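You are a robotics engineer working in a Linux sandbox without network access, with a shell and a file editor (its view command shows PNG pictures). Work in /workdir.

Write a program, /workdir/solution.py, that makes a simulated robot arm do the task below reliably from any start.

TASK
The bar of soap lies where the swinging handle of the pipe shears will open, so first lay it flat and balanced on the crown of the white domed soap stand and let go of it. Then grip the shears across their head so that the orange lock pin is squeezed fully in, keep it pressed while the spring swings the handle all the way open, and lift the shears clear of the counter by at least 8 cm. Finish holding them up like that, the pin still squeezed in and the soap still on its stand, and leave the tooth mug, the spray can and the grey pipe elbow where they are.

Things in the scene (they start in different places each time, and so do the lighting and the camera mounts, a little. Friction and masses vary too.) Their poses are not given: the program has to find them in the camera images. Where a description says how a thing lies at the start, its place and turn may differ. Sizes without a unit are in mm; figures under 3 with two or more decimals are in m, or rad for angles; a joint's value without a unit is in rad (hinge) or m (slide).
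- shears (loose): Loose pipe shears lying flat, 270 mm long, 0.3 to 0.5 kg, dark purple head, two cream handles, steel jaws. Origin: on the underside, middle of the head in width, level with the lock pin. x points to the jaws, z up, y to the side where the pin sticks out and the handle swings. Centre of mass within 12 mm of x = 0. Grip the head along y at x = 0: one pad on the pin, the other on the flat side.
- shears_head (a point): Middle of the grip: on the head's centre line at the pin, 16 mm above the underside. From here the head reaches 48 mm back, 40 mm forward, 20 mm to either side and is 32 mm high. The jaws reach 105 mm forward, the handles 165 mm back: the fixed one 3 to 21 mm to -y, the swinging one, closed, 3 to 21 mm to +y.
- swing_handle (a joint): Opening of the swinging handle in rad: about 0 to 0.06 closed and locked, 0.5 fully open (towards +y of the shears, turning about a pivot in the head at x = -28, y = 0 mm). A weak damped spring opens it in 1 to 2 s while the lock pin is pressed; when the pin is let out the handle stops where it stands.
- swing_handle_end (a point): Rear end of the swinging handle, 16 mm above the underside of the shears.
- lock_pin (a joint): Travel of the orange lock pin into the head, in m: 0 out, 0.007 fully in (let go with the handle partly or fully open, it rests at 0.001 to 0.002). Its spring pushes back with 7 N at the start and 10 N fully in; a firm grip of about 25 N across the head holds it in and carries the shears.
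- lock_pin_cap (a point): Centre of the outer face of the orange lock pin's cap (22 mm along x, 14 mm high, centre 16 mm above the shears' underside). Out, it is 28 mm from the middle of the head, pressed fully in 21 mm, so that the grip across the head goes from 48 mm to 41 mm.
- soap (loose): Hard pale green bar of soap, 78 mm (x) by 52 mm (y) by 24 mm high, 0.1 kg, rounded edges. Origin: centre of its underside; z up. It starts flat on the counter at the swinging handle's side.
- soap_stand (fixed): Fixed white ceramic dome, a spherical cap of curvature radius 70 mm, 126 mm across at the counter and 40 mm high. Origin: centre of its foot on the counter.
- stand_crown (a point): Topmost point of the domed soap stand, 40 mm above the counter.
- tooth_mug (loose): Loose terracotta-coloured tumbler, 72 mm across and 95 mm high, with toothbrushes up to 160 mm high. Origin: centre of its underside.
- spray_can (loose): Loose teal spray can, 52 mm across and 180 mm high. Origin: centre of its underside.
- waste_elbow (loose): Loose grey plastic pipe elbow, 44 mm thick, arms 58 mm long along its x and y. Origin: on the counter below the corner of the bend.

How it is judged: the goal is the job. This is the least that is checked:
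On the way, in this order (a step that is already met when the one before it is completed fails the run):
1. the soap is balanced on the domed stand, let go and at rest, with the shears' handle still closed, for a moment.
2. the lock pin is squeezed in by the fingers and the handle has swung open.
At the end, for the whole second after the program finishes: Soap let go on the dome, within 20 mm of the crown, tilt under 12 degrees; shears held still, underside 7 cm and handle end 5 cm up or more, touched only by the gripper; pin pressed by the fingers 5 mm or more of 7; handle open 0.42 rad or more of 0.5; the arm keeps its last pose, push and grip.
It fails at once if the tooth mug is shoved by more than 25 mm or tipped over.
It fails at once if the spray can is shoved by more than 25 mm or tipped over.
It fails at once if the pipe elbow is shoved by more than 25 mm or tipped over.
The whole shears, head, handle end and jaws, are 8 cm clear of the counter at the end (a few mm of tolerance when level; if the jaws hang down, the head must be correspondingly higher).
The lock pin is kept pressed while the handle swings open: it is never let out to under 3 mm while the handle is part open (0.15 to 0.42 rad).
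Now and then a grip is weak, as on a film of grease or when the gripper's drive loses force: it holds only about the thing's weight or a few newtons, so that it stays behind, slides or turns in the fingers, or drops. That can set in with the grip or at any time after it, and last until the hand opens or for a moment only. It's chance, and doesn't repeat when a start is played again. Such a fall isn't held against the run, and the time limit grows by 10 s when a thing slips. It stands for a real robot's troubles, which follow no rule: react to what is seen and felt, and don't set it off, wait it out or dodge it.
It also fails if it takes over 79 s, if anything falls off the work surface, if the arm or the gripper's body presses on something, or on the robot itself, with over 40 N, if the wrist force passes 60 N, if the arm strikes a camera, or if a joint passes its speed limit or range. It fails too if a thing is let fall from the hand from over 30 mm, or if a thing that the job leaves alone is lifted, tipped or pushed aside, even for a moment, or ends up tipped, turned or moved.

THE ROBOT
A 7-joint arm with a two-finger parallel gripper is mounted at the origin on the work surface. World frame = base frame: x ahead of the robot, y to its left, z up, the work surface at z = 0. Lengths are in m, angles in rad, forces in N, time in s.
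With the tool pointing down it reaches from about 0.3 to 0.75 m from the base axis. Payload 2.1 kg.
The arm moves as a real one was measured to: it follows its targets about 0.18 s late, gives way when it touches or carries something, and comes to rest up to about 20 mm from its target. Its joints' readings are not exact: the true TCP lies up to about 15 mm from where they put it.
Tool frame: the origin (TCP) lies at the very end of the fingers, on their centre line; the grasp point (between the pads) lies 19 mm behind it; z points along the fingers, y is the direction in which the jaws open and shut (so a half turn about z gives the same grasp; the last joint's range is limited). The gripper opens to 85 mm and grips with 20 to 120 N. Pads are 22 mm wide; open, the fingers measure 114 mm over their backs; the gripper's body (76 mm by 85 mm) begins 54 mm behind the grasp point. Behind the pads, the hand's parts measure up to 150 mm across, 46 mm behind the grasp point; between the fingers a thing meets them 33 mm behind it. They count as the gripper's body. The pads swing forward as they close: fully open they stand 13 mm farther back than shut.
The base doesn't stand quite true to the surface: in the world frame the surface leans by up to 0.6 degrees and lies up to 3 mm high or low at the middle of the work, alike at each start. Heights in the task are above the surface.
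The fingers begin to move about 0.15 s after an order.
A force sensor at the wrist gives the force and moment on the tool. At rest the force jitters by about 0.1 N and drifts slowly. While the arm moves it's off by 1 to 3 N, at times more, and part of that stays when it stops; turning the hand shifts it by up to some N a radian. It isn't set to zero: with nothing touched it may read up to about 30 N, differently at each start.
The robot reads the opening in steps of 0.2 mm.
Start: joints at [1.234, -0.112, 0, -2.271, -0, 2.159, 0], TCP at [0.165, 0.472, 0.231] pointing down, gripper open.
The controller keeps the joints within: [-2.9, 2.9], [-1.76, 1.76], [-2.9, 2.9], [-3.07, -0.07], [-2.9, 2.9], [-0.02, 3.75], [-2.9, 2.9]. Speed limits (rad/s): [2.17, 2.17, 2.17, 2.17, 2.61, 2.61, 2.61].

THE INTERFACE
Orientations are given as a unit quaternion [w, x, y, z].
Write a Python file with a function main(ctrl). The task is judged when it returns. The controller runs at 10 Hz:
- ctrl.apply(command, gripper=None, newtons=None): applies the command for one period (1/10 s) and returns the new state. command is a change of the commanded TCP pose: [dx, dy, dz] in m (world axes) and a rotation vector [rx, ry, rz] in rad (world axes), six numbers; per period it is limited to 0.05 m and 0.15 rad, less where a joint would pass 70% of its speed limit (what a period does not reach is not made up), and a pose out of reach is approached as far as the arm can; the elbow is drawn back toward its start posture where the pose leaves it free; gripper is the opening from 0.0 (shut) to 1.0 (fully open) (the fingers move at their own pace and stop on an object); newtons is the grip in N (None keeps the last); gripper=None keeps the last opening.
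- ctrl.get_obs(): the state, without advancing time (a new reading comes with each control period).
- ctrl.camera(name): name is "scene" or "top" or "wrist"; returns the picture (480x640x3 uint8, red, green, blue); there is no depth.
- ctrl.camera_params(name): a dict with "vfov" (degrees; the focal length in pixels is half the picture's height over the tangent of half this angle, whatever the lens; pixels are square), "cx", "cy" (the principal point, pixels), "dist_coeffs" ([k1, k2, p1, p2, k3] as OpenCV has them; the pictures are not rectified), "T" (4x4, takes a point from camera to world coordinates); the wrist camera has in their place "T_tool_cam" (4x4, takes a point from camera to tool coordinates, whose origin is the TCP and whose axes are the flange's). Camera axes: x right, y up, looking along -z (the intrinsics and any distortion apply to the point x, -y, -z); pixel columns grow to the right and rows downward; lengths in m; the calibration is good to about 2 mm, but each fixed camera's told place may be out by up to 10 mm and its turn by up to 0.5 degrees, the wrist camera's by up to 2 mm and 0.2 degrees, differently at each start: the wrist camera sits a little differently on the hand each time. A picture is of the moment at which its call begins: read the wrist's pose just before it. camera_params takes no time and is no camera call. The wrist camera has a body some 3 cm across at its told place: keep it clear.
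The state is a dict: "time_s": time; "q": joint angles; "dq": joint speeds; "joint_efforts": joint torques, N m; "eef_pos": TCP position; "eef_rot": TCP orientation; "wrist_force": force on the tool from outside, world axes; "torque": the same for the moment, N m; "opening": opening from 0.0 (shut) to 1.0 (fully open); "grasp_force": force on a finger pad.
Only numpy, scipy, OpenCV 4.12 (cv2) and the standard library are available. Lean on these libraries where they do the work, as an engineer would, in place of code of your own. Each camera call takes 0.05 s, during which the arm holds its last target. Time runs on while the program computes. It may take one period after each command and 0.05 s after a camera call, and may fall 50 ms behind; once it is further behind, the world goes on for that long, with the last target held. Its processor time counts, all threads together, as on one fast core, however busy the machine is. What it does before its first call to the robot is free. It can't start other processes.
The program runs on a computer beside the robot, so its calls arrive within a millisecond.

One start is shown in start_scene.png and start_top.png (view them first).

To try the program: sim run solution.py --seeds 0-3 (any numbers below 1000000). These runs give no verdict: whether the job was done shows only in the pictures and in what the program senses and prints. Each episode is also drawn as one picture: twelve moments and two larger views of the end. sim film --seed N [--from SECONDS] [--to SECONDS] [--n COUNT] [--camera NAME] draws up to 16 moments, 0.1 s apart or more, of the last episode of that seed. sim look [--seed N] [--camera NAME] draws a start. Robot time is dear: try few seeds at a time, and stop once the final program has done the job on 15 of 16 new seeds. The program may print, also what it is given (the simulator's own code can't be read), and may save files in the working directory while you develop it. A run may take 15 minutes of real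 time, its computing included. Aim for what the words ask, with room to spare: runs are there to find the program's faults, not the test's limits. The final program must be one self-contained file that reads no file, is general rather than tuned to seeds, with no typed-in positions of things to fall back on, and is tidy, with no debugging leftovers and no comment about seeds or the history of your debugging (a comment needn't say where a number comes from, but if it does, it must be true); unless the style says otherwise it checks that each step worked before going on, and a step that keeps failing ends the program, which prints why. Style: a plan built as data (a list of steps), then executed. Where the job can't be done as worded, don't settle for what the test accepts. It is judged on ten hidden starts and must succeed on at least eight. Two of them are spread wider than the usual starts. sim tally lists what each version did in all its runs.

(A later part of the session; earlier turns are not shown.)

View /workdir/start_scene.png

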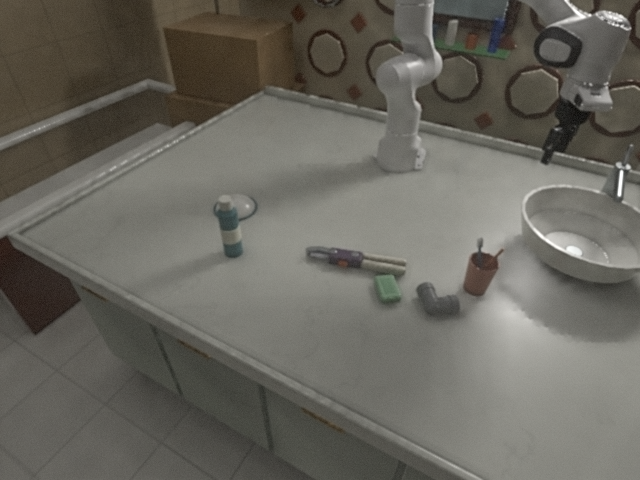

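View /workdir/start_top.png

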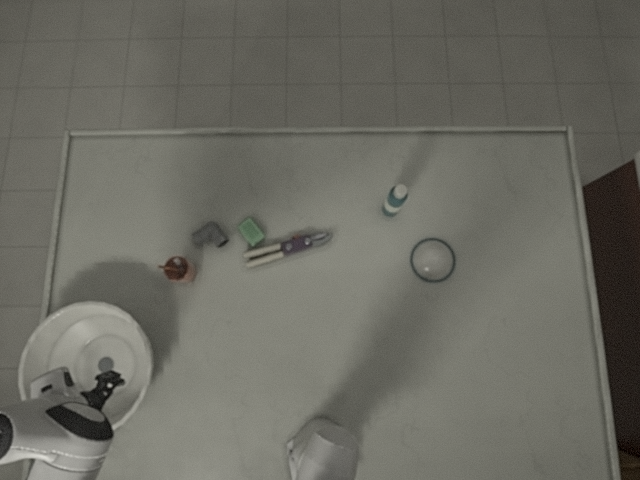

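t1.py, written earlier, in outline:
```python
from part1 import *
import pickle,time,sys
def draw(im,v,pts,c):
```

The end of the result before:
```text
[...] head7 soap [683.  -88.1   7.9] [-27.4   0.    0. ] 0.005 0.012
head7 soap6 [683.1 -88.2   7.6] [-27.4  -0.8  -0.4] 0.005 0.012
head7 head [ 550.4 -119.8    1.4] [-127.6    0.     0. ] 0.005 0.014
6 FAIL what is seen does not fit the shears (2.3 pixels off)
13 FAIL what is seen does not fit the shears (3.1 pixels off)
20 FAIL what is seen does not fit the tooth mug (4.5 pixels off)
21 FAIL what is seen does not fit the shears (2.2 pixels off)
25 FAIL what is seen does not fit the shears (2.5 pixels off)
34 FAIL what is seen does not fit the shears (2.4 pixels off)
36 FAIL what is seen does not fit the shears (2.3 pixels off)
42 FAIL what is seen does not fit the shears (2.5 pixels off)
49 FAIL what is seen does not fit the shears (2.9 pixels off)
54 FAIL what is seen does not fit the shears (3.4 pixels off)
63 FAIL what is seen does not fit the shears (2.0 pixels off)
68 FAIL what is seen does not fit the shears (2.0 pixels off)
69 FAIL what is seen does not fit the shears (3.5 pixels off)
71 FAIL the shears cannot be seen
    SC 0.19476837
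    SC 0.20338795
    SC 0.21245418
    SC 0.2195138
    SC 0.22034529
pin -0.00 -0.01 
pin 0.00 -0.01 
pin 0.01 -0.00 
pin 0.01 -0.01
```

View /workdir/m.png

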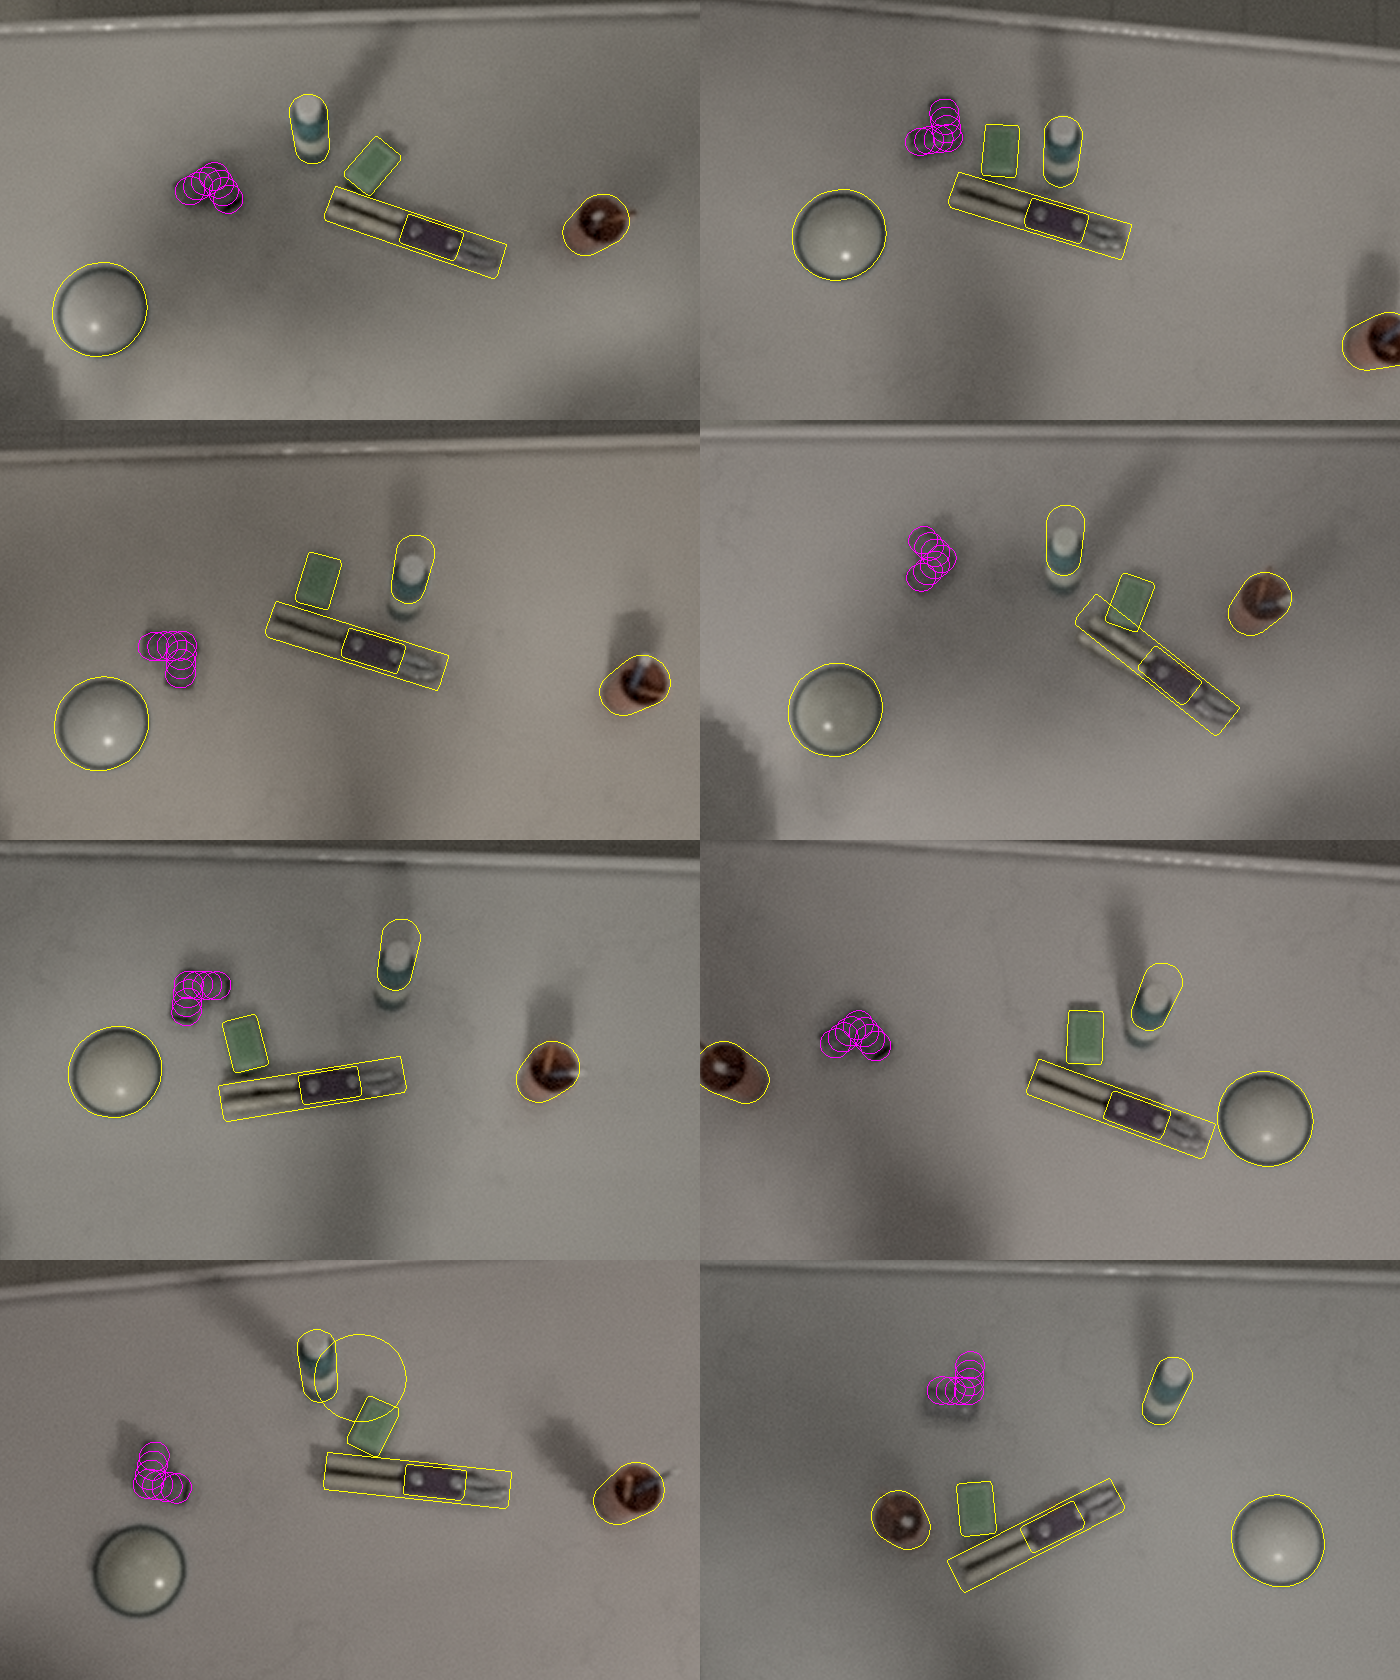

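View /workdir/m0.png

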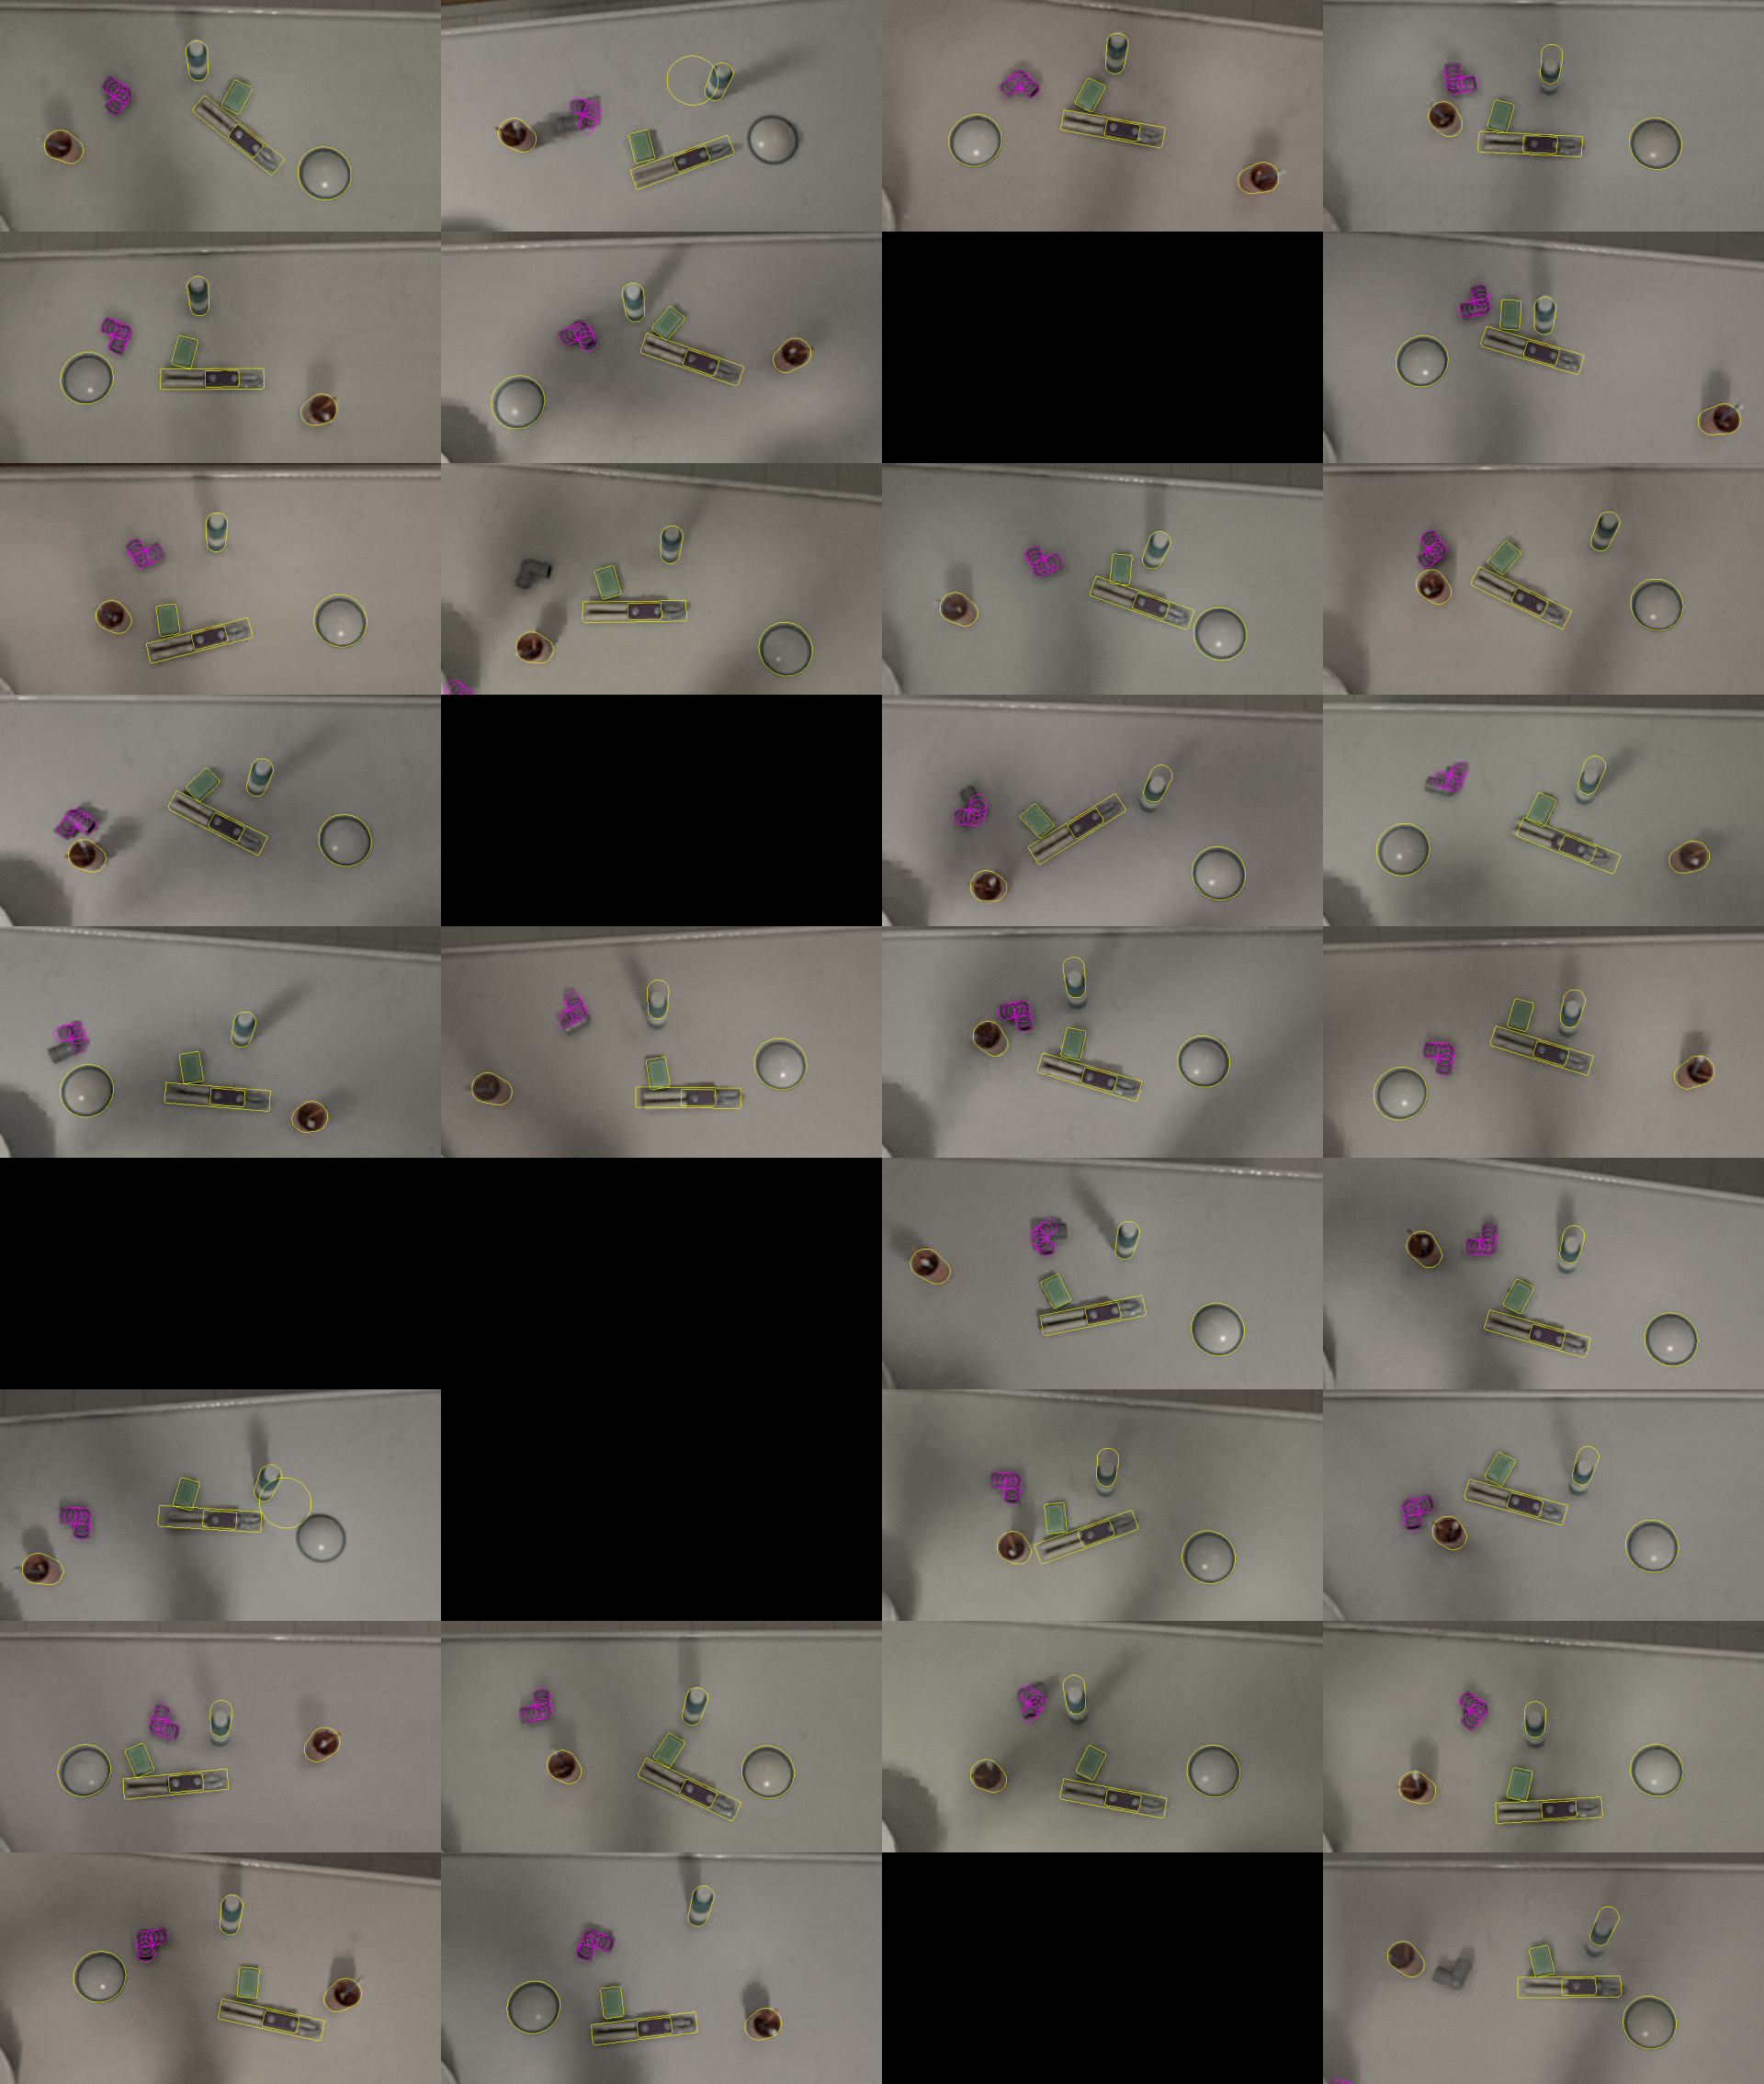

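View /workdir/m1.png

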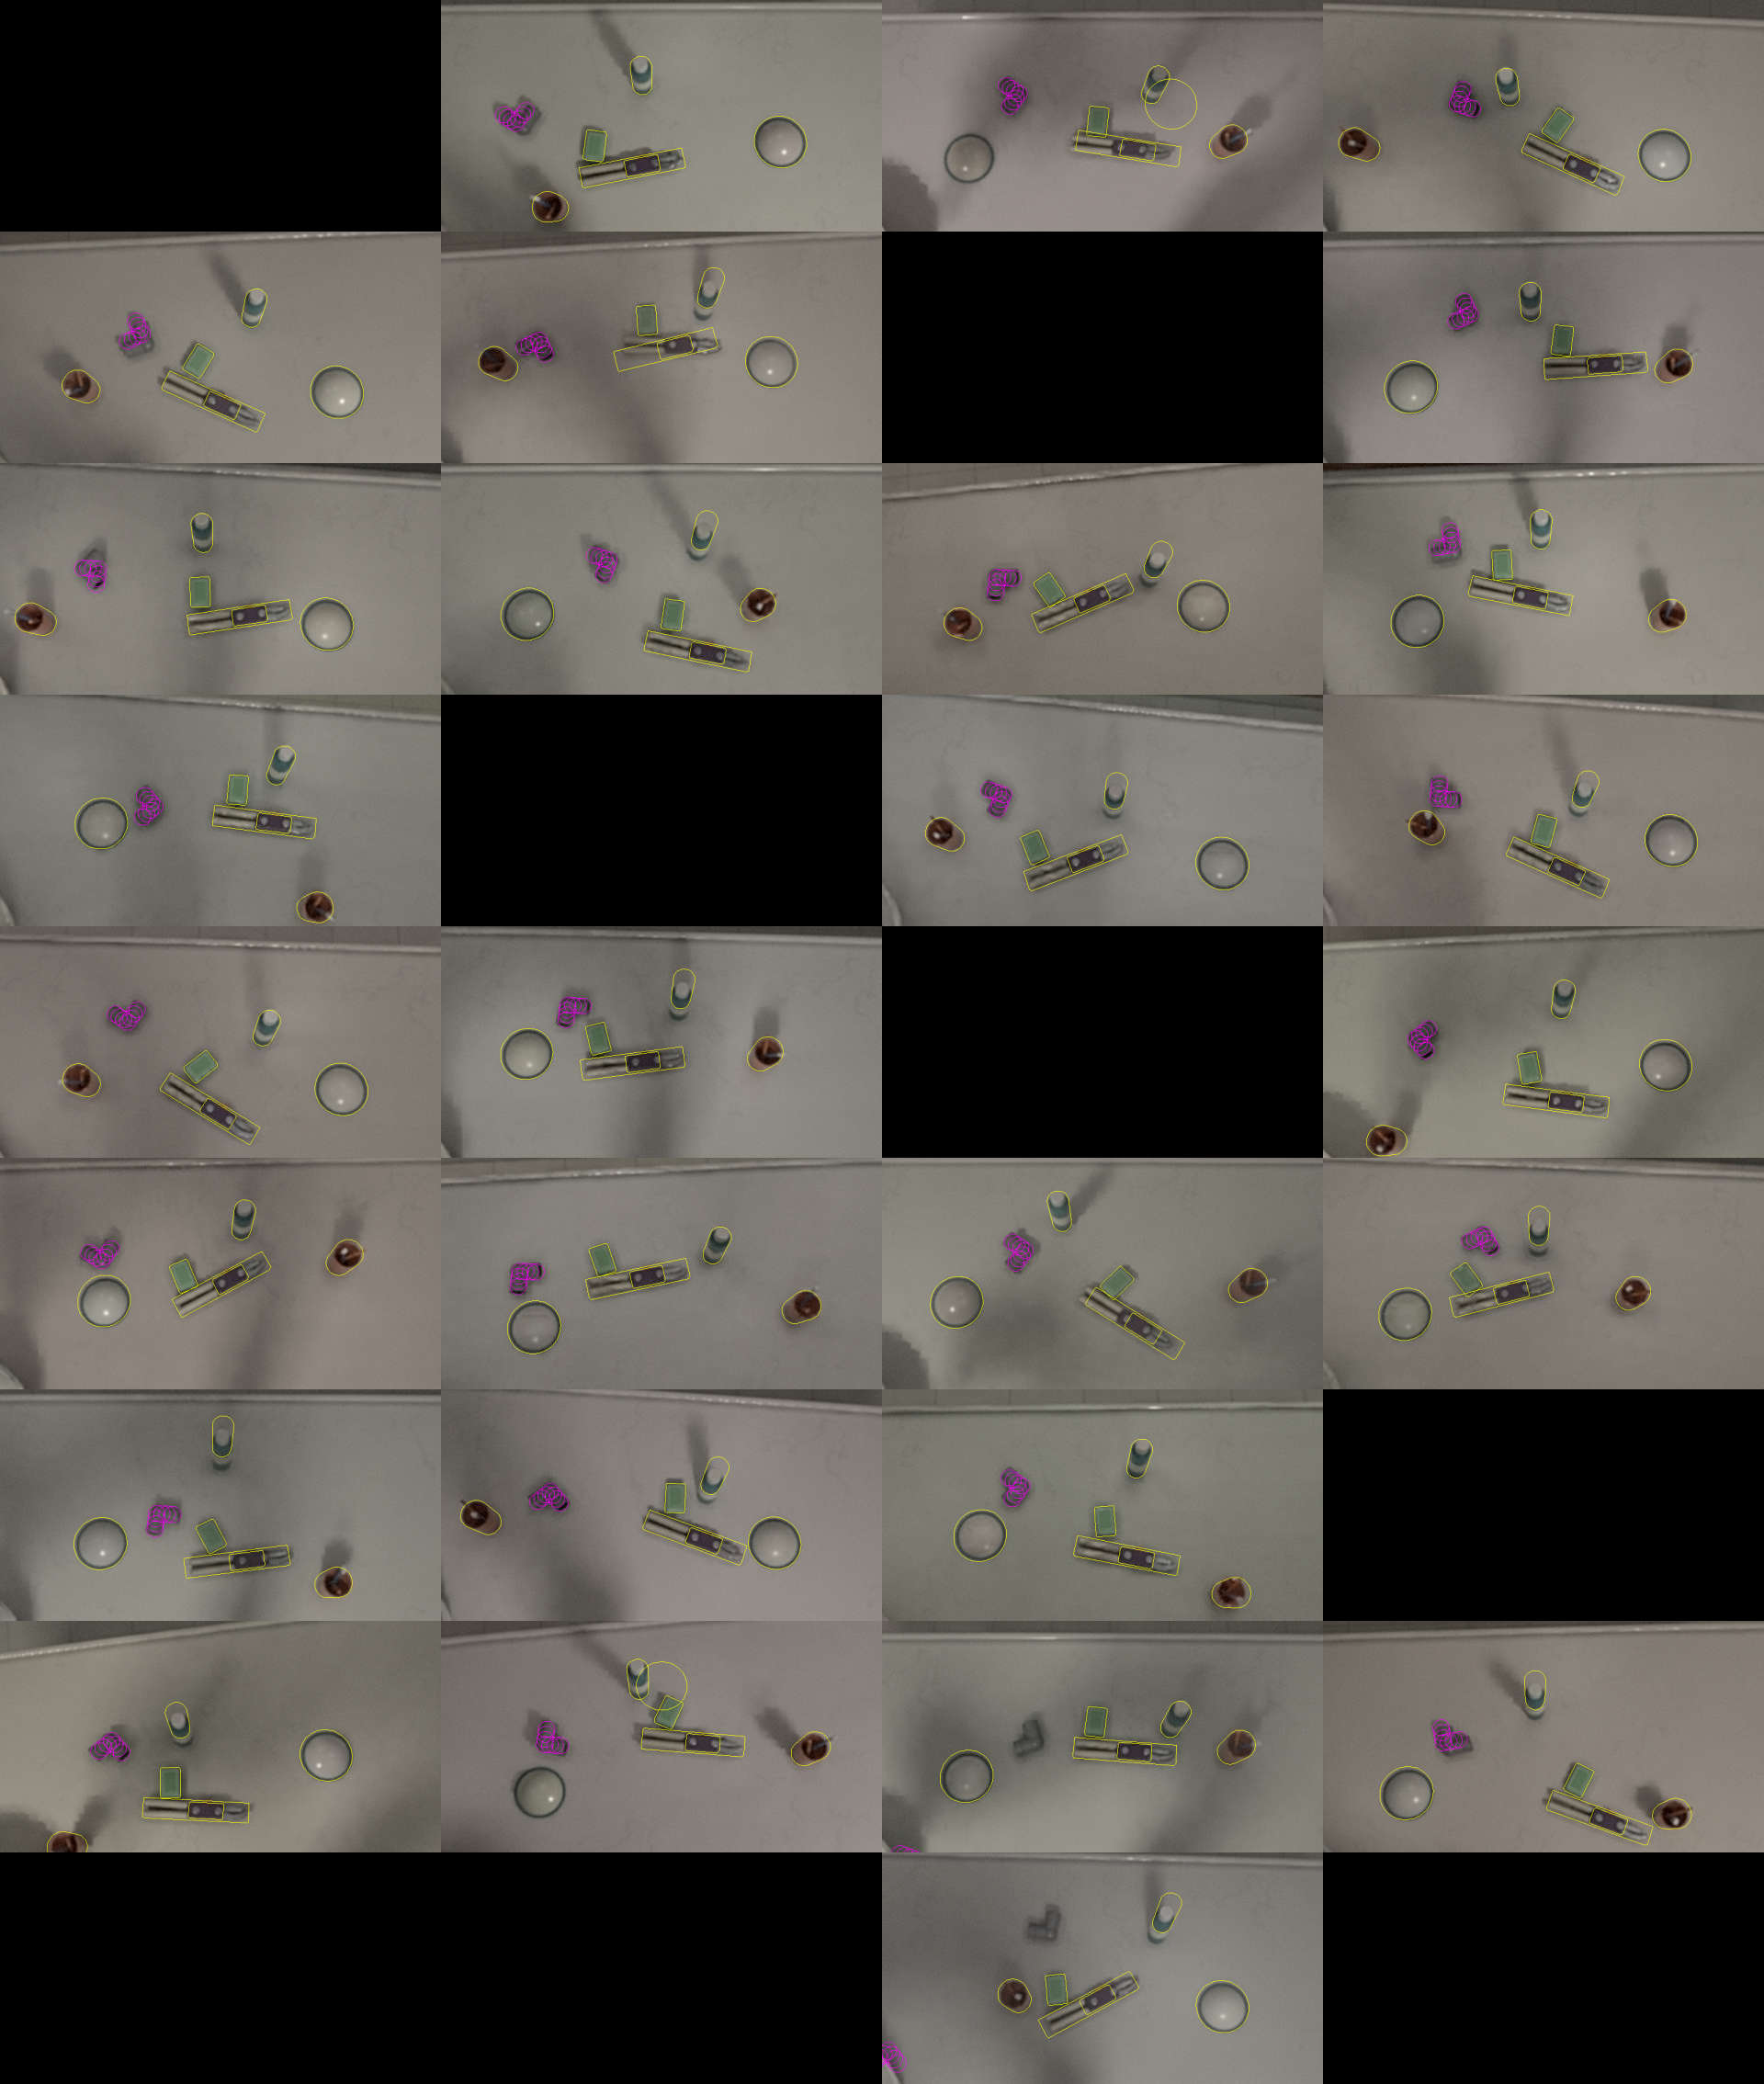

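```bash
cd /workdir; cat > t3.py <<'E'
from t1 import *
p=pickle.load(open('d/s61.pkl','rb'))['top'][0];ims=[]
for s in (71,54,69,13,20,38):
    pic=cv2.imread(f'looks/top_{s}.png')[...,::-1];v=View(pic,p,p['T'])
    c=np.clip(128+1000*np.dstack([v.blue,0*v.red,v.red])-1000*((v.blue+v.red)/3)[...,None],0,255).astype(np.uint8)
    ims.append(cv2.resize(np.hstack([pic[150:310,180:480,::-1],c[150:310,180:480]]),None,fx=2.3,fy=2.3,interpolation=cv2.INTER_CUBIC))
cv2.imwrite('m.png',np.vstack(ims))
D=pickle.load(open('d/p2.pkl','rb'))
n,o,pic=D['shots'][0]
T=np.eye(4);T[:3,:3]=Rotation.from_quat(o['eef_rot'],scalar_first=True).as_matrix();T[:3,3]=o['eef_pos']
v=View(pic,D['P']['wrist'],T@D['P']['wrist']['T_tool_cam']);can=fit_pose(v,CAN,outline(v,CAN,largest_blob(v.mask(CAN),'c',2,15)),np.array([.76,.02,.007,0,0,0]),(X,Y),9);print(can*1e3)
im=cv2.resize(pic[...,::-1],None,fx=4,fy=4,interpolation=cv2.INTER_CUBIC)
for z in (0,.04,.08,.12,.14,.18): draw(im,v,to_world(can,circle(.026 if z<.17 else .018,z)),(0,255,255))
cv2.imwrite('m0.png',im[700:1350,1500:2250])
E
python3 t3.py
```

View /workdir/m.png

View /workdir/m0.png

```text
[757.8  20.2   7.    0.    0.    0. ]
```

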